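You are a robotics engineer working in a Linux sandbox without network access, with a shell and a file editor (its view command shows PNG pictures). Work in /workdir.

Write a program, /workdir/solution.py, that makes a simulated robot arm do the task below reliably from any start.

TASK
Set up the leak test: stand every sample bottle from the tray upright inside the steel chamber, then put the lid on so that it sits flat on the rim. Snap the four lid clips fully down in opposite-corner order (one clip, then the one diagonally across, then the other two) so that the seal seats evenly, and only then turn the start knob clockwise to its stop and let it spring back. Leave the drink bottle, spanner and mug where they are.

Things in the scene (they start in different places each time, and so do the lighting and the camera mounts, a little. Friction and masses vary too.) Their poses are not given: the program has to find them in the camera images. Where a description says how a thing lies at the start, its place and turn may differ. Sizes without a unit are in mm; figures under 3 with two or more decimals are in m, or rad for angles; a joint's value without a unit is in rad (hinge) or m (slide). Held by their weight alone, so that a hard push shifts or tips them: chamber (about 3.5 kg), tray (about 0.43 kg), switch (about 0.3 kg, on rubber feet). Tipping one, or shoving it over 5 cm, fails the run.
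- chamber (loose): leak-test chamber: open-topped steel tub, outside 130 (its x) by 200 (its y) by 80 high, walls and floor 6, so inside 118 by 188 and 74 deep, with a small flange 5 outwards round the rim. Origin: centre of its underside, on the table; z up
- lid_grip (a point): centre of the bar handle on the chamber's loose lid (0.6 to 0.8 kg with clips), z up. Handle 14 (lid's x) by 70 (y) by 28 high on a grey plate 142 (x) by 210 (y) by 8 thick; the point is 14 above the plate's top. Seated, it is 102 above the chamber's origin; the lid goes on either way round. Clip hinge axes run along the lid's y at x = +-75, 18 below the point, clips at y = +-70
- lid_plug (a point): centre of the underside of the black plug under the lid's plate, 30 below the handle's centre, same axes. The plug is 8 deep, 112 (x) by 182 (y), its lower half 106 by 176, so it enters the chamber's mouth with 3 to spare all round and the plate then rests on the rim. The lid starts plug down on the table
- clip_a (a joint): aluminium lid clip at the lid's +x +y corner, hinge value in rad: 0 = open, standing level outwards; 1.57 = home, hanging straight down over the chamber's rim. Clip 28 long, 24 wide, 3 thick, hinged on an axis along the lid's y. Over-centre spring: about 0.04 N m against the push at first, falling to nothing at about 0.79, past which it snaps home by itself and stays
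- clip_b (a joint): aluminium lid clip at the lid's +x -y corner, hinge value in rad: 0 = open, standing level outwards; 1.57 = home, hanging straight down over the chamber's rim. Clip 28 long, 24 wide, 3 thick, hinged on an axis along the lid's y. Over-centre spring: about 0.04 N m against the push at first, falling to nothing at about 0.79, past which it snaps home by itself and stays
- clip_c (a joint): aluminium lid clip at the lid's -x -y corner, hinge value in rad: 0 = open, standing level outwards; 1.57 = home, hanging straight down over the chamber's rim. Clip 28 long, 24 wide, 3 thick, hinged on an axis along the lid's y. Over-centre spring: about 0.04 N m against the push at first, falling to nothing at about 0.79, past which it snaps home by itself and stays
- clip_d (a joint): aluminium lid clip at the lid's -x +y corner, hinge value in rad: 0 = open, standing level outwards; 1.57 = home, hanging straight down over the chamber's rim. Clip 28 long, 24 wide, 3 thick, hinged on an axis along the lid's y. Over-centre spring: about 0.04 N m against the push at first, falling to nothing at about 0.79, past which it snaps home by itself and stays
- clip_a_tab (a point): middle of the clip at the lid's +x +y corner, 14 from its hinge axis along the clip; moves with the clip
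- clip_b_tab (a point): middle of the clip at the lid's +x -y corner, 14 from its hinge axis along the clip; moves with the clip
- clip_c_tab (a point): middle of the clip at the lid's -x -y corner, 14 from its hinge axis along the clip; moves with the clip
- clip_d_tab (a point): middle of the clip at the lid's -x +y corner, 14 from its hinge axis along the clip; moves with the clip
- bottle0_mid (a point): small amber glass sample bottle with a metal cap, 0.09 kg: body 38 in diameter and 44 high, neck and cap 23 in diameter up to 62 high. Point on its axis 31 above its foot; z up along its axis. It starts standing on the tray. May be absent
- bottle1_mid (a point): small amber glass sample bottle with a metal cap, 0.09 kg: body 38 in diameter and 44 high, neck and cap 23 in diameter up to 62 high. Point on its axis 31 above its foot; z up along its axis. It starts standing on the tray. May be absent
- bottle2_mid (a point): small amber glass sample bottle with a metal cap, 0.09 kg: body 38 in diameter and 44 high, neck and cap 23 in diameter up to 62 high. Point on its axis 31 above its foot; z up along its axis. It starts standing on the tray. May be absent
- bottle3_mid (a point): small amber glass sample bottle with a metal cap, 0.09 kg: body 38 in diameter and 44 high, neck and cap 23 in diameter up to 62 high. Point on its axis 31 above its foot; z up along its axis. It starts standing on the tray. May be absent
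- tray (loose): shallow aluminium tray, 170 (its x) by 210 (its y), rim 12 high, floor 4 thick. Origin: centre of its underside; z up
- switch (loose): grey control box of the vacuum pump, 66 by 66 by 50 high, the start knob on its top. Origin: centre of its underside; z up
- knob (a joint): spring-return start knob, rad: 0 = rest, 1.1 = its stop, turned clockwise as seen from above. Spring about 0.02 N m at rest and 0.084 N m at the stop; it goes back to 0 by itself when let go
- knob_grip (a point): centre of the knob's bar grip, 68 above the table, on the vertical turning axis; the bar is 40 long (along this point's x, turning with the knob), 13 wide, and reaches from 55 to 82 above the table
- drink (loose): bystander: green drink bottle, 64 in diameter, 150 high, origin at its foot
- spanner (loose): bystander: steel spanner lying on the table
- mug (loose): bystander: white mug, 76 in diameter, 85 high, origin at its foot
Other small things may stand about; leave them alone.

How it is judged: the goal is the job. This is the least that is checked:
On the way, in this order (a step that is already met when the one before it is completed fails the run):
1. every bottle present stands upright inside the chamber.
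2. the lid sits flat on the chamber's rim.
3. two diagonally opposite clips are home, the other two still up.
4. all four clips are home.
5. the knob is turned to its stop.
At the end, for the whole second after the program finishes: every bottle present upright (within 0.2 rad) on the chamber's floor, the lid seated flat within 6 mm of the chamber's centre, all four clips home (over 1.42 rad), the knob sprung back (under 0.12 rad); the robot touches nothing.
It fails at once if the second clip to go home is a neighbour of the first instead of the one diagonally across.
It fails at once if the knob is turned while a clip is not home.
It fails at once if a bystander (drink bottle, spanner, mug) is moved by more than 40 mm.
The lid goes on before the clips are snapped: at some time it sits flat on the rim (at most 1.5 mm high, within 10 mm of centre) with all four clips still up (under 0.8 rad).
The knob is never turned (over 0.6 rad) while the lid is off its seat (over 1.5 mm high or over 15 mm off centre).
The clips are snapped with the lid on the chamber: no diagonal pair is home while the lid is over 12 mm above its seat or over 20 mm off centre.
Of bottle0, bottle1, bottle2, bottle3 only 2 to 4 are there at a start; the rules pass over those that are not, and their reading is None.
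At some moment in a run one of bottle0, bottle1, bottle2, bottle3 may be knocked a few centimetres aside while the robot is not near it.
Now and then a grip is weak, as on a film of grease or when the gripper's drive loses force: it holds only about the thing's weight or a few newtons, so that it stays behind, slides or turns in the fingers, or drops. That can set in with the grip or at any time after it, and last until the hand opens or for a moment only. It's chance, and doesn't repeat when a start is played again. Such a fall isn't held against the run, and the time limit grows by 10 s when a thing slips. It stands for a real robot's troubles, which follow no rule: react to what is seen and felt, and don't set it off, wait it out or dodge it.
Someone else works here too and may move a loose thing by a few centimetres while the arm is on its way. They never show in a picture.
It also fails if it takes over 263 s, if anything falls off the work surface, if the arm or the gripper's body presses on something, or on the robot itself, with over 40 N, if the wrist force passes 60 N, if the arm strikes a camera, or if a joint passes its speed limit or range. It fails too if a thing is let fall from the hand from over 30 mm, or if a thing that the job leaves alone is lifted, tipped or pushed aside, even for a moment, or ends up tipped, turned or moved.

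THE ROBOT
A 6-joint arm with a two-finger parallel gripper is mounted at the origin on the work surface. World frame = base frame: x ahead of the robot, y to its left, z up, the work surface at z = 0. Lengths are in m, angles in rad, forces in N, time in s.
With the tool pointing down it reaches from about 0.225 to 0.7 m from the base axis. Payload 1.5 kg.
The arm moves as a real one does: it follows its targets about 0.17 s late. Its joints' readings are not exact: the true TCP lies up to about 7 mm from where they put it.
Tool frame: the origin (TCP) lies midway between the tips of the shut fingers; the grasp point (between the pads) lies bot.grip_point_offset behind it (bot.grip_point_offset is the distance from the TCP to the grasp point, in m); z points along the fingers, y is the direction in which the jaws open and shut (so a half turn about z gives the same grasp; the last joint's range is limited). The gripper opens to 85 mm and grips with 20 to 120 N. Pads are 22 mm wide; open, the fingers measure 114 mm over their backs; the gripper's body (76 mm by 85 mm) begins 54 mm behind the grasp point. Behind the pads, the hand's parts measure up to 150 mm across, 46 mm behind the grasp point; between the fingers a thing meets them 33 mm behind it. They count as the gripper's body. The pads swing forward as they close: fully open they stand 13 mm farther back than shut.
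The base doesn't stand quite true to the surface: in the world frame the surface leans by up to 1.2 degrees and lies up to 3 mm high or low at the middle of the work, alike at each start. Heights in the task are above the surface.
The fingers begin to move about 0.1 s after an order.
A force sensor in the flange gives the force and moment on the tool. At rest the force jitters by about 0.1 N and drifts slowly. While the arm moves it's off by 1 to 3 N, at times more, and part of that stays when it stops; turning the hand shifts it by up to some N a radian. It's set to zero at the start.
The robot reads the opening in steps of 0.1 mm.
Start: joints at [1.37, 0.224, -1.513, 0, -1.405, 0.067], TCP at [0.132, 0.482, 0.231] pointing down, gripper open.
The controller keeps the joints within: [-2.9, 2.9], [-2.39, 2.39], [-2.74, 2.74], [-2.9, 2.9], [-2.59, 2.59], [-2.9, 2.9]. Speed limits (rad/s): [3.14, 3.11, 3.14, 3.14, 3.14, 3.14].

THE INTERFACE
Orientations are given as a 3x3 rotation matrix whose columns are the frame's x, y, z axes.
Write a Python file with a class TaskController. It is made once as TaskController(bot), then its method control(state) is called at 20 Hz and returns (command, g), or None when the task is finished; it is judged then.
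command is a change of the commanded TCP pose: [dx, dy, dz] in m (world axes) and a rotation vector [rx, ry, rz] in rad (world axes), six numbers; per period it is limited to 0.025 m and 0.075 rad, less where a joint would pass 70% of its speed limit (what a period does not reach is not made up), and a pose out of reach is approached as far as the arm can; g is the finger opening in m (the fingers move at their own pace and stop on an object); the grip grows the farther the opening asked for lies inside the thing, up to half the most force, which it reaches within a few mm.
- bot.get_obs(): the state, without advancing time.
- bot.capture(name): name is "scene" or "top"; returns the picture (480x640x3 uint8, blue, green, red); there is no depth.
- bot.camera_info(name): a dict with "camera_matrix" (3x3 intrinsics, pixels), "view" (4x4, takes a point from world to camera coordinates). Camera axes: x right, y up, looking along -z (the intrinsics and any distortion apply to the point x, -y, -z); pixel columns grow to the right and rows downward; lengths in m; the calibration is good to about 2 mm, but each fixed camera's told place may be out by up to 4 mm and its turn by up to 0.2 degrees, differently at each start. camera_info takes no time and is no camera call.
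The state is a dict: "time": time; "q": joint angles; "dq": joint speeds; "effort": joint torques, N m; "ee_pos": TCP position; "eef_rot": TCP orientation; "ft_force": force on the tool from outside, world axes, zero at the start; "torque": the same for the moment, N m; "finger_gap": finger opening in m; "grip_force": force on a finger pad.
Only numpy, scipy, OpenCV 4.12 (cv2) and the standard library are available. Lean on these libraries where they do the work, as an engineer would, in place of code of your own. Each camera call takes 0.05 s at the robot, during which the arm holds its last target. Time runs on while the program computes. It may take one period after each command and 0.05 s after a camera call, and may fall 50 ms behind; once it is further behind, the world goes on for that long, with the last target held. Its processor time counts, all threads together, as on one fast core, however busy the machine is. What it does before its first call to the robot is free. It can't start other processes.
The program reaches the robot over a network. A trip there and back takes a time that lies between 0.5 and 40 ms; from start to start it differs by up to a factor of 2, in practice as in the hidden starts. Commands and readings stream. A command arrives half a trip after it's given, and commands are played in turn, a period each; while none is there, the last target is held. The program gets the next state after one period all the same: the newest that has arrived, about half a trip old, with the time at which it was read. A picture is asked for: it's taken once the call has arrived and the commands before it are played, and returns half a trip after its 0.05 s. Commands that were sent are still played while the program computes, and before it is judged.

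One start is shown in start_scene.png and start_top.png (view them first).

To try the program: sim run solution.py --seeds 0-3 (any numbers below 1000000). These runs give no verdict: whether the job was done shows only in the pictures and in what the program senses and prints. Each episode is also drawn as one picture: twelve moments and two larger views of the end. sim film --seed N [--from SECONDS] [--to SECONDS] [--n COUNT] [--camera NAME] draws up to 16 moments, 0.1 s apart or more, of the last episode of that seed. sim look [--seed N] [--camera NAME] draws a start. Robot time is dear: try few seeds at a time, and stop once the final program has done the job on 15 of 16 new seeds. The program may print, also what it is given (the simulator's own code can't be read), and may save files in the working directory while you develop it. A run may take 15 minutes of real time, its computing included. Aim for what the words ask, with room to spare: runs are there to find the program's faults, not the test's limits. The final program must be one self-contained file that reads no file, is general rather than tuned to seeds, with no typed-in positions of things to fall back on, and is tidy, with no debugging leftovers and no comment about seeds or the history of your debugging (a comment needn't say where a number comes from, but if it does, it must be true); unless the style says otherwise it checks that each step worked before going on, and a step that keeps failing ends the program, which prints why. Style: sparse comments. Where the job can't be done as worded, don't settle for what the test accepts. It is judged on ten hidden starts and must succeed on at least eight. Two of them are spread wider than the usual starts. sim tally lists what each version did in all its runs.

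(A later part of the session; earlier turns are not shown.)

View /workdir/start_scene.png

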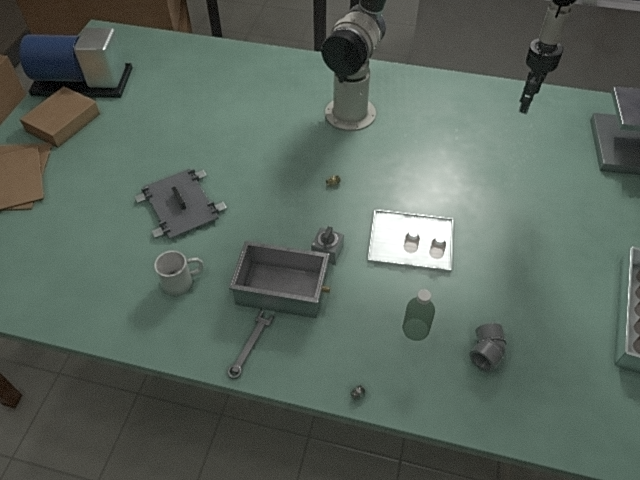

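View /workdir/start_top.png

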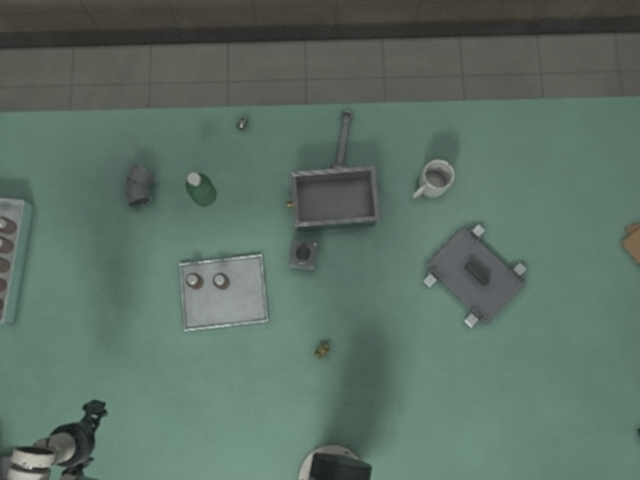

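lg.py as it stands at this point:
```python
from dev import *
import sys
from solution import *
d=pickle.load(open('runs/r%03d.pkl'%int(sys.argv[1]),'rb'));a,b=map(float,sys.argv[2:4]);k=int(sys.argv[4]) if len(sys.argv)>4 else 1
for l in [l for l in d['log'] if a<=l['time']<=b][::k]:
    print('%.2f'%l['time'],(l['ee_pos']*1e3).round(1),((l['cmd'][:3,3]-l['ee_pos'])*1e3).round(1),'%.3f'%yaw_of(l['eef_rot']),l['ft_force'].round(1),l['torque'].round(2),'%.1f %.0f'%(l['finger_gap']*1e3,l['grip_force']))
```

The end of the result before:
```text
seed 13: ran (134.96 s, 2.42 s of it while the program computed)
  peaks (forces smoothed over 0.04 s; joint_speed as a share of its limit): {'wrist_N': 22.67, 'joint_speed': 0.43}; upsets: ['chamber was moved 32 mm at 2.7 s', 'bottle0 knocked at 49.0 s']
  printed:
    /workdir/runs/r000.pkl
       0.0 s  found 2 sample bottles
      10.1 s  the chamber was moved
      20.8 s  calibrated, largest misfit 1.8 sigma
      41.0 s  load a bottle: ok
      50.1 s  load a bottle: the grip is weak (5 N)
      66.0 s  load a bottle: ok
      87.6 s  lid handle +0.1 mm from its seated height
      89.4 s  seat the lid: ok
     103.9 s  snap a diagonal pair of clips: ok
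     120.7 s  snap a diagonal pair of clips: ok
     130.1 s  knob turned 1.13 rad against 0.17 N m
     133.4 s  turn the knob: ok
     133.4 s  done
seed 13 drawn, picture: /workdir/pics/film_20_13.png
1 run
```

```bash
cd /workdir; python3 lg.py 0 125 131.5 2; echo; python3 lg.py 0 78 85 2; echo;  python3 lg.py 0 92 96 2;echo;  python3 lg.py 0 45 48 3
```

View /workdir/pics/film_20_13.png

```text
125.04 [504.3  54.5  62.4] [0.2 0.6 1.4] -0.275 [3.7 2.6 0.6] [ 0.02  0.01 -0.1 ] 31.3 0
125.14 [504.3  54.5  62.3] [0.2 0.6 1.4] -0.275 [3.4 2.6 0.8] [ 0.01  0.02 -0.1 ] 16.5 0
125.24 [504.3  54.4  62.4] [0.2 0.7 1.4] -0.276 [2.4 2.3 5.2] [ 0.06  0.15 -0.09] 11.5 63
125.34 [504.3  54.4  62.4] [0.2 0.7 1.4] -0.275 [2.8 2.3 5.6] [ 0.01  0.15 -0.08] 11.5 63
125.44 [504.3  54.5  62.5] [0.2 0.7 1.3] -0.275 [3.5 1.7 0.2] [-0.14  0.03 -0.08] 11.5 63
125.54 [504.2  54.9  62.5] [0.3 0.2 1. ] -0.276 [ 3.7  2.5 -2.5] [ 0.02  0.02 -0.09] 11.5 62
125.64 [504.3  54.9  62.6] [0.2 0.2 0.5] -0.276 [ 3.5  3.  -2.9] [-0.    0.   -0.11] 11.5 62
125.74 [504.1  54.9  62.6] [0.4 0.2 0.2] -0.276 [ 3.4  2.6 -3. ] [ 0.01  0.02 -0.1 ] 11.5 62
125.84 [503.9  54.8  62.4] [ 0.6  0.3 -0.1] -0.276 [ 4.   2.3 -0.5] [ 0.07 -0.18 -0.1 ] 11.5 63
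125.94 [503.9  54.8  62.4] [ 0.6  0.3 -0.5] -0.276 [ 4.1  2.6 -0.7] [ 0.06 -0.16 -0.11] 11.5 63
126.04 [503.9  54.8  62.4] [ 0.6  0.3 -0.9] -0.276 [ 4.4  2.3 -1. ] [ 0.06 -0.17 -0.1 ] 11.5 63
126.14 [503.9  54.9  62.4] [ 0.5  0.3 -1.3] -0.276 [2.5 2.2 0.6] [-0.01  0.21 -0.11] 11.5 63
126.24 [504.   54.9  62.3] [ 0.5  0.3 -1.5] -0.276 [0.4 1.9 7.5] [-0.04  0.64 -0.1 ] 11.5 64
126.34 [504.   54.9  62.3] [ 0.5  0.3 -1.6] -0.276 [-0.2  1.6  8.2] [-0.05  0.76 -0.1 ] 11.5 64
126.44 [504.   54.9  62.3] [ 0.4  0.3 -1.7] -0.276 [-0.7  1.7  8.4] [-0.07  0.84 -0.1 ] 11.5 64
126.54 [504.   54.9  62.3] [ 0.4  0.3 -1.8] -0.276 [-0.9  1.7  8.5] [-0.07  0.9  -0.1 ] 11.5 64
126.64 [504.1  54.9  62.3] [ 0.4  0.3 -1.9] -0.277 [-1.2  2.1  8.7] [-0.08  0.96 -0.09] 11.5 64
126.74 [504.1  54.9  62.3] [ 0.4  0.3 -2. ] -0.302 [-1.4  1.1  9.5] [-0.09  1.01 -0.06] 11.5 64
126.84 [504.   54.9  62.3] [ 0.4  0.3 -1.9] -0.342 [-1.5  2.1 13.7] [-0.08  1.02 -0.09] 11.5 65
126.94 [504.1  54.9  62.3] [ 0.4  0.3 -1.9] -0.389 [-1.2  1.9 12.9] [-0.12  0.98 -0.08] 11.5 65
127.04 [504.   54.9  62.3] [ 0.4  0.3 -1.8] -0.437 [-0.7  2.3 12.6] [-0.13  0.99 -0.08] 11.5 65
127.14 [504.   54.8  62.3] [ 0.4  0.3 -1.7] -0.487 [-1.1  1.2 13.2] [-0.15  0.98 -0.07] 11.5 65
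127.24 [504.1  54.8  62.3] [ 0.4  0.3 -1.6] -0.537 [-1.1  1.3 13.3] [-0.17  0.98 -0.08] 11.5 65
127.34 [504.1  54.8  62.3] [ 0.4  0.3 -1.5] -0.587 [-1.   1.3 12. ] [-0.2   0.95 -0.08] 11.5 65
127.44 [504.1  54.8  62.3] [ 0.4  0.3 -1.4] -0.637 [-0.6  0.4 13. ] [-0.21  0.99 -0.07] 11.5 65
127.54 [504.1  54.8  62.3] [ 0.4  0.3 -1.3] -0.687 [-1.3 -0.  12.8] [-0.22  0.97 -0.06] 11.5 65
127.64 [504.1  54.8  62.3] [ 0.4  0.3 -1.3] -0.737 [-0.3  0.7 12.8] [-0.25  0.97 -0.07] 11.5 65
127.74 [504.1  54.8  62.3] [ 0.4  0.3 -1.2] -0.787 [-0.7  1.5 13.7] [-0.26  0.99 -0.08] 11.5 65
127.84 [504.1  54.8  62.3] [ 0.4  0.3 -1.1] -0.837 [-0.9  1.1 12.6] [-0.29  0.96 -0.09] 11.5 65
127.94 [504.1  54.8  62.3] [ 0.4  0.3 -1. ] -0.887 [-0.2  0.1 12.9] [-0.29  0.98 -0.09] 11.5 65
128.04 [504.1  54.8  62.3] [ 0.4  0.3 -0.9] -0.937 [ 0.2  0.9 12.6] [-0.31  0.98 -0.09] 11.5 65
128.14 [504.1  54.8  62.3] [ 0.4  0.3 -0.9] -0.986 [-1.   0.  12.8] [-0.33  0.99 -0.06] 11.5 65
128.24 [504.1  54.8  62.3] [ 0.4  0.3 -0.8] -1.036 [ 0.5  1.  12.3] [-0.36  0.99 -0.1 ] 11.5 65
128.34 [504.   54.8  62.3] [ 0.4  0.3 -0.7] -1.086 [ 0.1  0.5 13.2] [-0.36  1.   -0.09] 11.5 65
128.44 [504.   54.8  62.3] [ 0.4  0.3 -0.6] -1.136 [-0.3 -1.3 12.1] [-0.4   0.99 -0.05] 11.5 65
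128.54 [504.   54.8  62.3] [ 0.4  0.3 -0.6] -1.184 [-0.2 -0.1 13.1] [-0.4   1.   -0.08] 11.5 65
128.64 [504.   54.8  62.3] [ 0.4  0.3 -0.5] -1.217 [ 0.1 -0.5 13.4] [-0.4   1.01 -0.08] 11.5 65
128.74 [504.   54.8  62.3] [ 0.4  0.3 -0.4] -1.239 [ 0.2 -0.6 13.3] [-0.38  1.02 -0.07] 11.5 65
128.84 [504.   54.8  62.3] [ 0.4  0.3 -0.3] -1.258 [ 0.5 -0.4 12.9] [-0.41  1.01 -0.08] 11.5 65
128.94 [504.   54.8  62.3] [ 0.4  0.3 -0.2] -1.274 [ 0.7 -0.7 14. ] [-0.4   1.04 -0.09] 11.5 65
129.04 [504.   54.8  62.3] [ 0.4  0.3 -0. ] -1.291 [ 0.7 -0.4 13.8] [-0.4   1.03 -0.08] 11.5 65
129.14 [504.   54.8  62.3] [0.4 0.3 0.1] -1.307 [-0.1 -1.8 13.4] [-0.42  1.03 -0.07] 11.5 65
129.24 [504.   54.8  62.3] [0.4 0.3 0.2] -1.323 [ 0.6 -0.7 12.7] [-0.43  1.02 -0.09] 11.5 65
129.34 [504.   54.8  62.3] [0.4 0.3 0.3] -1.339 [ 0.5 -0.6 12.9] [-0.44  1.02 -0.08] 11.5 65
129.44 [504.   54.8  62.3] [0.4 0.3 0.3] -1.355 [ 0.1 -1.2 12.9] [-0.42  1.04 -0.08] 11.5 65
129.54 [504.   54.8  62.3] [0.4 0.3 0.4] -1.371 [ 0.5 -0.6 12.9] [-0.44  1.04 -0.09] 11.5 65
129.64 [504.1  54.8  62.3] [0.4 0.3 0.5] -1.386 [ 0.9 -1.9 12.8] [-0.41  0.93 -0.01] 11.5 65
129.74 [504.2  54.9  62.3] [0.3 0.3 0.6] -1.402 [ 5.   0.3 10.2] [-0.17  0.2   0.05] 11.5 64
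129.84 [504.2  54.9  62.3] [0.3 0.3 0.5] -1.418 [ 5.3  0.9 10.6] [-0.08  0.04  0.05] 11.5 64
129.94 [504.2  54.9  62.3] [0.3 0.3 0.5] -1.430 [ 5.3  0.8 10.1] [-0.09  0.03  0.05] 11.5 64
130.04 [504.2  54.9  62.3] [0.3 0.3 0.5] -1.435 [ 5.2  0.8 10.6] [-0.09  0.02  0.05] 11.5 64
130.14 [504.2  54.9  62.3] [0.3 0.3 0.5] -1.437 [ 5.3  0.6 10.8] [-0.08  0.01  0.04] 11.5 64
130.24 [504.   54.9  62.1] [0.5 0.3 0.7] -1.438 [ 4.7 -0.4 -0.3] [-0.06  0.08 -0.1 ] 16.3 1
130.34 [504.   54.9  62.1] [0.5 0.3 0.7] -1.440 [5.3 0.9 0.1] [ 0.12 -0.01 -0.12] 31.0 1
130.44 [504.   54.9  62.1] [0.4 0.3 0.7] -1.440 [ 5.5 -0.2  0.4] [ 0.01 -0.   -0.15] 45.2 0
130.54 [504.   54.9  62.1] [0.4 0.3 0.7] -1.441 [5.3 0.  0.8] [ 0.02 -0.   -0.16] 46.0 0
130.64 [504.   54.9  62.1] [0.4 0.3 1.1] -1.441 [5.4 0.2 0.7] [ 0.03 -0.01 -0.16] 46.0 0
130.74 [504.   54.9  62.2] [0.4 0.3 4. ] -1.441 [5.3 0.3 0.1] [ 0.02  0.   -0.17] 46.0 0
130.84 [504.5  55.   63.4] [-0.   0.2  8. ] -1.441 [5.6 0.4 0.4] [ 0.02 -0.   -0.15] 46.0 0
130.94 [503.4  54.8  66.2] [ 1.1  0.4 12. ] -1.442 [5.  0.2 0.4] [ 0.01 -0.02 -0.17] 46.0 0
131.04 [501.9  54.5  71.2] [ 2.6  0.7 14.7] -1.442 [4.9 0.3 0.3] [ 0.02  0.01 -0.16] 46.0 0
131.14 [503.1  54.7  79.2] [ 1.4  0.4 14.5] -1.442 [ 4.9  1.1 -0.2] [-0.01 -0.02 -0.16] 46.0 0
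131.24 [503.9  54.8  87.5] [ 0.6  0.3 13.5] -1.442 [ 5.6  0.5 -0. ] [ 0.   -0.01 -0.15] 46.0 0
131.34 [504.2  54.9  95.3] [ 0.3  0.3 11.8] -1.442 [5.8 0.1 0.1] [ 0.01 -0.01 -0.14] 46.0 0
131.44 [504.3  54.9 102.2] [0.2 0.3 9.1] -1.442 [ 5.   0.2 -0.9] [-0.03 -0.   -0.15] 46.0 0

78.01 [693.1  56.7 103.1] [-0.1 -2.1 -3.1] 1.477 [ 0.2 -0.  -7.2] [ 0.01  0.01 -0.  ] 12.8 60
78.11 [693.   56.7 102.4] [ 0.  -2.1 -2.9] 1.477 [ 0.1  0.  -6.8] [-0.01  0.01  0.01] 12.8 60
78.21 [693.1  56.7 101.8] [-0.1 -2.1 -2.9] 1.477 [ 0.  -0.2 -7.1] [-0.    0.04  0.01] 12.8 60
78.31 [693.9  56.8 101.5] [-0.9 -2.2 -3.2] 1.477 [ 0.4  0.4 -7.1] [ 0.01 -0.    0.02] 12.8 60
78.41 [694.4  56.9 101.2] [-1.4 -2.3 -3.6] 1.477 [ 0.8  0.5 -6.7] [ 0.   -0.02  0.02] 12.8 60
78.51 [694.   56.8 100.1] [-1.  -2.2 -3. ] 1.477 [ 0.4 -0.4 -7. ] [-0.01  0.01  0.01] 12.8 60
78.61 [693.5  56.7  98.8] [-0.5 -2.1 -2.3] 1.477 [ 0.1  0.3 -6.5] [-0.01  0.02  0.02] 12.8 60
78.71 [693.3  56.7  97.9] [-0.3 -2.1 -2.1] 1.477 [ 0.3  0.1 -6.9] [-0.03  0.    0.01] 12.8 60
78.81 [693.3  56.7  97.2] [-0.3 -2.1 -2. ] 1.477 [ 0.6 -0.1 -6.8] [-0.01  0.01  0.  ] 12.8 60
78.91 [693.2  56.7  96.6] [-0.2 -2.1 -1.9] 1.477 [ 0.6 -0.2 -6.8] [-0.    0.01  0.02] 12.8 60
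79.01 [693.2  56.7  95.9] [-0.2 -2.1 -1.8] 1.477 [ 0.4  0.2 -6.9] [-0.   -0.    0.01] 12.8 60
79.11 [693.2  56.7  95.3] [-0.1 -2.1 -1.8] 1.477 [-0.1  0.2 -6.9] [-0.01  0.01  0.  ] 12.8 60
79.21 [693.1  56.7  94.6] [-0.1 -2.1 -1.8] 1.477 [ 0.  -0.5 -6.7] [-0.01  0.01  0.01] 12.8 60
79.31 [693.1  56.7  94. ] [-0.1 -2.1 -1.8] 1.477 [-0.3 -0.6 -6.7] [-0.02  0.01 -0.01] 12.8 60
79.41 [693.1  56.7  93.4] [-0.1 -2.1 -1.8] 1.477 [-0.3 -0.7 -7.1] [-0.02  0.01 -0.  ] 12.8 60
79.51 [693.1  56.7  92.8] [-0.1 -2.1 -1.8] 1.477 [-0.1 -0.7 -6.8] [-0.01  0.02  0.  ] 12.8 60
79.61 [693.1  56.7  92.2] [-0.1 -2.1 -1.8] 1.477 [ 0.6 -0.6 -6.9] [-0.   -0.    0.01] 12.8 60
79.71 [693.1  56.7  91.6] [-0.1 -2.1 -1.8] 1.477 [ 0.2  0.3 -6.7] [-0.    0.    0.01] 12.8 60
79.81 [693.1  56.7  91. ] [-0.1 -2.1 -1.8] 1.477 [ 0.4  0.4 -6.5] [-0.01  0.03 -0.  ] 12.8 60
79.91 [693.2  56.7  90.7] [-0.2 -2.1 -2. ] 1.477 [ 0.1 -0.  -3.7] [-0.07  0.2   0.01] 12.8 60
80.01 [693.2  56.7  90.5] [-0.2 -2.1 -2.5] 1.477 [-0.3 -0.3 -1.8] [-0.08  0.4   0.  ] 12.8 61
80.11 [693.2  56.7  90.5] [-0.2 -2.1 -0.6] 1.477 [-1.7  0.3  3.1] [-0.07  0.75  0.  ] 12.8 61
80.21 [693.2  56.7  90.5] [-0.2 -2.1 -0.6] 1.477 [-1.5 -0.1  3.8] [-0.06  0.77  0.01] 12.8 61
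80.31 [693.7  56.7  90.3] [-0.6 -2.1 -0.5] 1.477 [-0.  -0.  -0.2] [-0.01  0.01  0.01] 24.8 0
80.41 [693.7  56.7  90.4] [-0.7 -2.2 -0.5] 1.477 [0.  0.6 0.3] [ 0.01  0.   -0.  ] 37.5 0
80.51 [693.7  56.7  90.4] [-0.7 -2.1 -0.5] 1.477 [-0.3  0.6  0.4] [ 0.    0.   -0.03] 37.8 0
80.61 [693.7  56.7  90.4] [-0.7 -2.1  0.3] 1.477 [-0.6  0.6  0.2] [-0.    0.   -0.03] 37.8 0
80.71 [693.7  56.7  90.4] [-0.7 -2.1  5.7] 1.477 [-0.7  0.5  0.1] [-0.    0.01 -0.02] 37.8 0
80.81 [692.2  56.5  90.4] [ 0.9 -1.9 14.5] 1.477 [ 0.3 -0.   0. ] [-0.01  0.01  0.03] 37.8 0
80.91 [690.4  56.3  93.6] [ 2.6 -1.7 21.2] 1.477 [ 0.6 -0.8 -1. ] [ 0.01  0.01 -0.  ] 37.8 0
81.01 [691.5  56.5 103.8] [ 1.5 -1.9 19.8] 1.477 [ 1.  -1.  -0.2] [ 0.01 -0.02  0.03] 37.8 0
81.11 [692.8  56.6 115.8] [ 0.2 -2.  13.2] 1.477 [ 0.4 -0.2  0.7] [ 0.   -0.01  0.02] 37.8 0
81.21 [693.3  56.7 124.7] [-0.3 -2.1  5.2] 1.477 [ 0.6  0.7 -0.1] [ 0.01 -0.01  0.01] 37.8 0
81.31 [693.4  56.7 128.8] [-0.3 -2.1  1.2] 1.476 [ 0.1 -0.4 -0.6] [ 0.03 -0.01  0.01] 33.1 0
81.41 [693.1  56.7 129.7] [ 0.  -2.1  0.3] 1.460 [ 0.7  0.6 -0. ] [ 0.01 -0.01  0.  ] 18.2 0
81.51 [692.9  56.6 130. ] [ 0.2 -2.1  0.2] 1.425 [ 1.2  0.4 -0.8] [ 0.02 -0.    0.02] 3.2 0
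81.61 [693.   56.6 130.2] [ 0.2 -2.1  0.2] 1.371 [0.6 0.5 0.2] [ 0.   -0.    0.01] 0.0 0
81.71 [693.   56.6 130.3] [ 0.3 -2.1  0.3] 1.298 [-0.2  0.1 -0.7] [ 0.03 -0.    0.01] 0.0 0
81.81 [693.1  56.7 130.6] [ 0.3 -2.1  0.3] 1.209 [ 0.   0.7 -0.2] [ 0.   -0.01 -0.  ] 0.0 0
81.91 [693.2  56.7 130.8] [ 0.3 -2.2  0.4] 1.106 [ 0.8  1.3 -0.6] [ 0.01 -0.02  0.  ] 0.0 0
82.01 [693.3  56.7 131.1] [ 0.3 -2.2  0.4] 0.993 [ 0.9  0.8 -0.4] [ 0.02 -0.    0.01] 0.0 0
82.11 [693.4  56.7 131.4] [ 0.4 -2.2  0.4] 0.873 [ 1.3  1.  -1. ] [ 0.02 -0.01 -0.  ] 0.0 0
82.21 [693.5  56.7 131.8] [ 0.4 -2.3  0.3] 0.748 [ 2.   2.2 -1.1] [ 0.01 -0.02 -0.01] 0.0 0
82.31 [693.7  56.7 132.1] [ 0.3 -2.3  0.2] 0.622 [1.2 1.9 0.7] [ 0.01 -0.01 -0.02] 0.0 0
82.41 [693.8  56.7 132.6] [ 0.3 -2.4  0. ] 0.498 [2.1 1.3 0.8] [-0.01  0.01 -0.02] 0.0 0
82.51 [693.9  56.8 133. ] [ 0.3 -2.4 -0.1] 0.378 [2.5 1.9 0.1] [ 0.01 -0.02 -0.03] 0.0 0
82.61 [694.1  56.8 133.5] [ 0.2 -2.4 -0.4] 0.266 [ 1.4  2.6 -0.2] [ 0.   -0.01 -0.06] 0.0 0
82.71 [694.2  56.8 133.9] [ 0.2 -2.5 -0.6] 0.164 [2.7 2.1 0.7] [ 0.01  0.01 -0.03] 0.0 0
82.81 [694.3  56.8 134.3] [ 0.1 -2.5 -0.9] 0.076 [ 2.   2.  -0.6] [ 0.01 -0.03 -0.05] 0.0 0
82.91 [694.4  56.8 134.7] [ 0.  -2.5 -1.2] 0.004 [ 1.8  1.5 -0.6] [ 0.01 -0.   -0.04] 0.0 0
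83.01 [694.5  56.8 134.9] [-0.  -2.5 -1.4] -0.048 [ 2.9  2.6 -0.9] [-0.   -0.04 -0.08] 0.0 0
83.11 [694.5  56.8 135.1] [-0.1 -2.5 -4.4] -0.079 [2.2 2.3 0.7] [ 0.01  0.   -0.06] 0.0 0
83.21 [694.5  56.8 135.1] [-0.1 -2.6 -8.7] -0.092 [ 2.6  2.  -0.6] [ 0.   -0.02 -0.07] 0.0 0
83.31 [695.3  57.2 135. ] [-0.9 -2.9 -9.5] -0.096 [1.8 2.7 0.9] [ 0.   -0.02 -0.07] 0.0 0
83.41 [695.8  57.6 132.9] [-1.4 -3.3 -7.4] -0.097 [3.  2.4 0.3] [ 0.01 -0.   -0.06] 0.0 0
83.51 [695.1  57.1 130.1] [-0.7 -2.8 -4.6] -0.098 [ 3.1  2.2 -0.2] [ 0.01  0.01 -0.08] 0.0 0
83.61 [694.8  57.  128.2] [-0.4 -2.7 -2.7] -0.098 [2.9 1.6 0.9] [ 0.02  0.03 -0.07] 0.0 0
83.71 [694.7  56.8 127.3] [-0.1 -1.2 -0.4] -0.098 [2.3 1.9 0.4] [ 0.01  0.01 -0.06] 0.0 0
83.81 [694.5  56.7 126.4] [-0.1 -2.5 -0.8] -0.098 [ 2.6  1.9 -0.1] [ 0.01  0.   -0.06] 0.0 0
83.91 [694.2  56.7 124.8] [ 0.3 -2.4  0.7] -0.098 [2.6 2.2 0.4] [ 0.    0.   -0.08] 0.0 0
84.01 [693.9  56.6 123.8] [ 0.5 -2.3  1.7] -0.098 [2.8 1.8 0.4] [ 0.    0.01 -0.08] 0.0 0
84.11 [693.9  56.5 123.7] [ 0.5 -2.2  1.9] -0.098 [2.5 2.6 0.6] [ 0.02  0.02 -0.07] 0.0 0
84.21 [694.   55.5 123.7] [ 0.3 -0.7  1.4] -0.099 [3.  2.2 0.6] [ 0.02  0.02 -0.08] 0.0 0
84.31 [694.1  53.9 123.7] [0.3 0.4 1.9] -0.100 [3.3 2.7 0.5] [ 0.01  0.   -0.1 ] 0.0 0
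84.41 [694.3  52.2 123.6] [0.2 2.  1.9] -0.102 [3.3 2.4 0.4] [ 0.01 -0.   -0.08] 0.0 0
84.51 [694.3  51.5 123.7] [0.1 2.8 1.9] -0.103 [ 3.5  2.6 -0.1] [ 0.01  0.   -0.09] 0.0 0
84.61 [694.3  51.3 123.7] [0.  0.8 0.5] -0.103 [ 3.1  3.1 -0.2] [ 0.03  0.   -0.11] 0.0 0
84.71 [694.3  51.3 123.7] [0.1 3.  1.9] -0.103 [3.4 2.9 0.3] [ 0.   -0.01 -0.1 ] 0.0 0
84.81 [694.3  51.3 123.7] [0.1 3.  1.9] -0.103 [3.1 2.8 0.3] [ 0.01 -0.   -0.1 ] 0.0 0
84.91 [694.3  51.3 123.7] [0.1 3.  1.9] -0.103 [3.5 3.2 0.3] [ 0.02 -0.   -0.11] 0.0 0

92.02 [798.3 116.5 133.4] [ 1.1 -0.8 -0.1] -0.095 [ 1.3  1.8 -0.4] [ 0.03  0.13 -0.07] 0.0 0
92.12 [799.  116.2 134.8] [ 0.3 -0.5 -1.6] -0.096 [ 1.6  2.2 -0.8] [ 0.04  0.13 -0.07] 0.0 0
92.34 [799.5 116.  135.2] [-0.2 -0.3 -4.6] -0.096 [1.8 2.  0. ] [ 0.04  0.14 -0.07] 0.0 0
92.44 [799.4 115.9 134.8] [ -0.3  -0.2 -11. ] -0.096 [1.9 2.1 0.1] [ 0.04  0.14 -0.08] 0.0 0
92.54 [800.3 116.  133.1] [ -1.2  -0.3 -18.4] -0.096 [2.4 2.1 1. ] [ 0.04  0.13 -0.07] 0.0 0
92.64 [800.1 116.  124.7] [ -1.3  -0.3 -19.6] -0.096 [2.2 2.9 0.7] [ 0.05  0.16 -0.08] 0.0 0
92.74 [799.3 115.9 114.1] [ -0.6  -0.2 -17.1] -0.095 [2.4 1.6 1. ] [ 0.04  0.16 -0.07] 0.0 0
92.84 [798.9 115.8 104.7] [ -0.3  -0.1 -12.7] -0.095 [1.7 2.3 0.7] [ 0.03  0.16 -0.06] 0.0 0
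92.94 [798.7 115.8  97.7] [-0.1 -0.1 -6.5] -0.094 [1.8 1.8 0.5] [ 0.04  0.19 -0.06] 0.0 0
93.04 [798.7 115.8  94.3] [-0.  -0.1 -3.1] -0.094 [ 1.9  1.9 -0.2] [ 0.04  0.15 -0.06] 0.0 0
93.14 [798.9 115.9  93.6] [-0.3 -0.1 -2.4] -0.094 [1.7 2.2 0.3] [ 0.05  0.16 -0.08] 0.0 0
93.24 [799.  115.9  93.4] [-0.4 -0.1 -2.2] -0.094 [2.  2.6 0.1] [ 0.05  0.15 -0.08] 0.0 0
93.34 [799.  115.9  93.3] [-0.3 -0.1 -1.4] -0.094 [ 2.   2.3 -0.1] [ 0.04  0.14 -0.06] 0.0 0
93.44 [798.9 115.9  92.9] [-0.3 -0.2 -1.6] -0.094 [ 1.8  2.1 -0. ] [ 0.05  0.13 -0.08] 0.0 0
93.54 [798.6 115.9  91.5] [ 0.  -0.2 -0.3] -0.094 [ 1.8  2.4 -0.3] [ 0.03  0.14 -0.08] 0.0 0
93.64 [798.5 115.7  90.8] [0.2 0.1 0.4] -0.094 [2.3 2.1 0.1] [ 0.04  0.13 -0.08] 0.0 0
93.74 [798.5 115.6  90.8] [0.1 0.1 0.4] -0.094 [2.2 2.4 0.4] [ 0.04  0.16 -0.08] 0.0 0
93.84 [798.5 115.6  90.8] [ 0.3  0.1 -1.4] -0.094 [2.3 2.6 0.8] [ 0.04  0.16 -0.07] 0.0 0
93.94 [798.9 115.7  90.6] [ 0.1 -0.1 -3. ] -0.094 [2.2 2.7 0.8] [ 0.04  0.14 -0.08] 0.0 0
94.04 [798.8 115.7  88.5] [ 0.4 -0.1 -2.7] -0.094 [ 2.   2.1 -0. ] [ 0.04  0.16 -0.08] 0.0 0
94.14 [798.8 115.7  86.4] [ 0.6 -0.1 -2.4] -0.094 [1.5 2.5 0.5] [ 0.04  0.16 -0.07] 0.0 0
94.24 [799.  115.8  84.7] [ 0.5 -0.2 -2.5] -0.094 [2.2 3.2 0.6] [ 0.06  0.15 -0.1 ] 0.0 0
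94.34 [799.3 115.9  83.1] [ 0.5 -0.3 -2.8] -0.094 [1.2 2.8 2.6] [-0.02  0.28 -0.11] 0.0 1
94.44 [799.4 115.9  81.6] [ 0.6 -0.4 -3.1] -0.094 [-0.   2.   2.4] [-0.1   0.4  -0.11] 0.0 1
94.54 [799.6 116.   79.6] [ 0.5 -0.5 -2.9] -0.093 [0.8 1.7 2.2] [-0.04  0.33 -0.08] 0.0 1
94.64 [799.9 116.1  77.7] [ 0.4 -0.6 -2.8] -0.093 [1.7 2.2 1.7] [-0.    0.25 -0.08] 0.0 1
94.74 [800.1 116.2  75.8] [ 0.4 -0.7 -2.7] -0.093 [1.7 2.4 1. ] [ 0.01  0.17 -0.08] 0.0 1
94.84 [800.2 116.3  73.9] [ 0.5 -0.8 -2.6] -0.093 [1.5 2.7 0.7] [ 0.03  0.15 -0.09] 0.0 0
94.94 [800.4 116.3  72. ] [ 0.5 -0.9 -2.6] -0.093 [1.7 1.7 1.2] [ 0.04  0.15 -0.06] 0.0 0
95.04 [800.5 116.4  70.1] [ 0.6 -1.  -2.5] -0.093 [1.9 1.7 0.6] [ 0.03  0.16 -0.06] 0.0 0
95.14 [800.7 116.2  68.3] [ 0.6 -0.9 -2.5] -0.093 [1.4 2.9 0.7] [ 0.05  0.14 -0.08] 0.0 0
95.24 [800.8 116.2  66.5] [ 0.6 -0.9 -2.5] -0.093 [ 1.6  3.4 -0.2] [ 0.05  0.14 -0.08] 0.0 0
95.34 [801.  116.3  64.7] [ 0.7 -1.  -2.5] -0.093 [2.2 2.4 0.2] [ 0.04  0.15 -0.08] 0.0 0
95.44 [801.2 116.4  62.9] [ 0.5 -1.1 -1.7] -0.093 [2.2 2.3 0.5] [ 0.06  0.16 -0.08] 0.0 0
95.54 [801.3 116.4  61.4] [ 0.5 -1.2 -0.2] -0.092 [1.8 2.8 0.7] [ 0.05  0.17 -0.08] 0.0 0
95.64 [801.4 116.4  60.9] [ 0.4 -1.2  0.4] -0.092 [1.5 2.2 0.3] [ 0.04  0.16 -0.07] 0.0 0
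95.74 [801.5 116.5  60.9] [ 0.3 -1.2  1.4] -0.092 [1.9 2.4 0. ] [ 0.05  0.17 -0.07] 0.0 0
95.84 [801.5 115.8  60.9] [-0.3 -0.5  8. ] -0.093 [1.3 2.5 0.1] [ 0.04  0.15 -0.07] 0.0 0
95.94 [801.5 115.5  60.9] [-1.1  0.  18.5] -0.094 [ 2.1  3.1 -0.1] [ 0.04  0.1  -0.08] 0.0 0

45.00 [ 515.3 -338.8   53.1] [ 0.2  2.3 -0.4] -0.580 [3.8 2.7 0.6] [ 0.03  0.01 -0.12] 42.0 0
45.15 [ 515.2 -338.7   52.8] [ 0.4  2.2 -0.1] -0.580 [3.7 2.2 0.9] [ 0.03  0.02 -0.12] 42.0 0
45.30 [ 514.3 -338.2   51.7] [1.3 1.7 1. ] -0.580 [4.6 1.8 0.1] [ 0.02  0.   -0.12] 42.0 0
45.45 [ 514.1 -338.    51.4] [1.5 1.6 1.3] -0.580 [4.6 2.1 0.2] [ 0.01 -0.   -0.12] 42.0 0
45.60 [ 514.2 -337.8   51.3] [1.4 1.3 1.4] -0.581 [4.7 1.6 0.3] [ 0.02 -0.01 -0.11] 42.0 0
45.75 [ 514.9 -336.5   51.2] [0.7 0.  1.5] -0.581 [ 4.8  1.3 -0.1] [ 0.   -0.01 -0.11] 42.0 0
45.90 [ 515.8 -335.2   51.5] [-0.2 -1.2  1.2] -0.580 [4.8 1.7 0.5] [ 0.02 -0.   -0.11] 42.0 0
46.05 [ 516.5 -335.    52.9] [-1.  -1.5 -0.2] -0.579 [ 4.7  1.9 -0. ] [ 0.01 -0.01 -0.12] 42.0 0
46.20 [ 516.9 -335.2   54. ] [-1.3 -1.3 -1.3] -0.579 [4.8 1.7 0.1] [ 0.01 -0.01 -0.13] 42.0 0
46.35 [ 517.  -335.2   54.3] [-1.4 -1.2 -1.6] -0.579 [4.8 1.6 0.3] [ 0.01 -0.01 -0.12] 42.0 0
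46.50 [ 517.  -335.2   54.4] [-1.4 -1.2 -1.7] -0.579 [ 4.6  2.1 -0. ] [ 0.01  0.01 -0.13] 37.3 0
46.65 [ 517.1 -335.3   54.7] [-1.5 -1.2 -2. ] -0.578 [4.5 2.3 1.5] [-0.01 -0.01 -0.12] 20.2 59
46.80 [ 517.1 -335.3   54.8] [-1.5 -1.2 -2.1] -0.578 [4.9 1.7 0.1] [ 0.02  0.01 -0.13] 20.2 59
46.95 [ 516.9 -335.6   54.8] [-1.3 -0.8 -2.1] -0.577 [ 5.   1.9 -0.1] [ 0.03 -0.   -0.13] 22.6 5
47.10 [ 516.9 -335.7   54.8] [-1.3 -0.7 -2.1] -0.577 [5.3 1.8 0.3] [ 0.01 -0.   -0.12] 27.3 0
47.25 [ 516.9 -335.8   54.8] [-1.3 -0.7 -2.1] -0.577 [4.5 1.8 0.2] [ 0.01 -0.01 -0.12] 40.6 0
47.40 [ 516.9 -335.8   54.8] [-1.3 -0.7 -1.6] -0.577 [4.7 1.9 0.2] [ 0.01  0.01 -0.12] 40.6 0
47.55 [ 516.8 -335.8   54.8] [-1.3 -0.7  5.2] -0.577 [4.8 1.5 0.2] [ 0.01  0.   -0.13] 40.6 0
47.70 [ 515.1 -334.8   59.1] [ 0.4 -1.6 13.1] -0.577 [4.2 1.9 0.4] [ 0.02  0.02 -0.12] 40.6 0
47.85 [ 516.4 -335.5   72.2] [-0.8 -0.9 14.3] -0.577 [ 3.5  1.6 -0.7] [ 0.01 -0.01 -0.1 ] 40.6 0
48.00 [ 516.8 -335.8   86.7] [-1.2 -0.6 13. ] -0.577 [4.3 1.8 0.4] [ 0.01 -0.01 -0.1 ] 40.6 0
```

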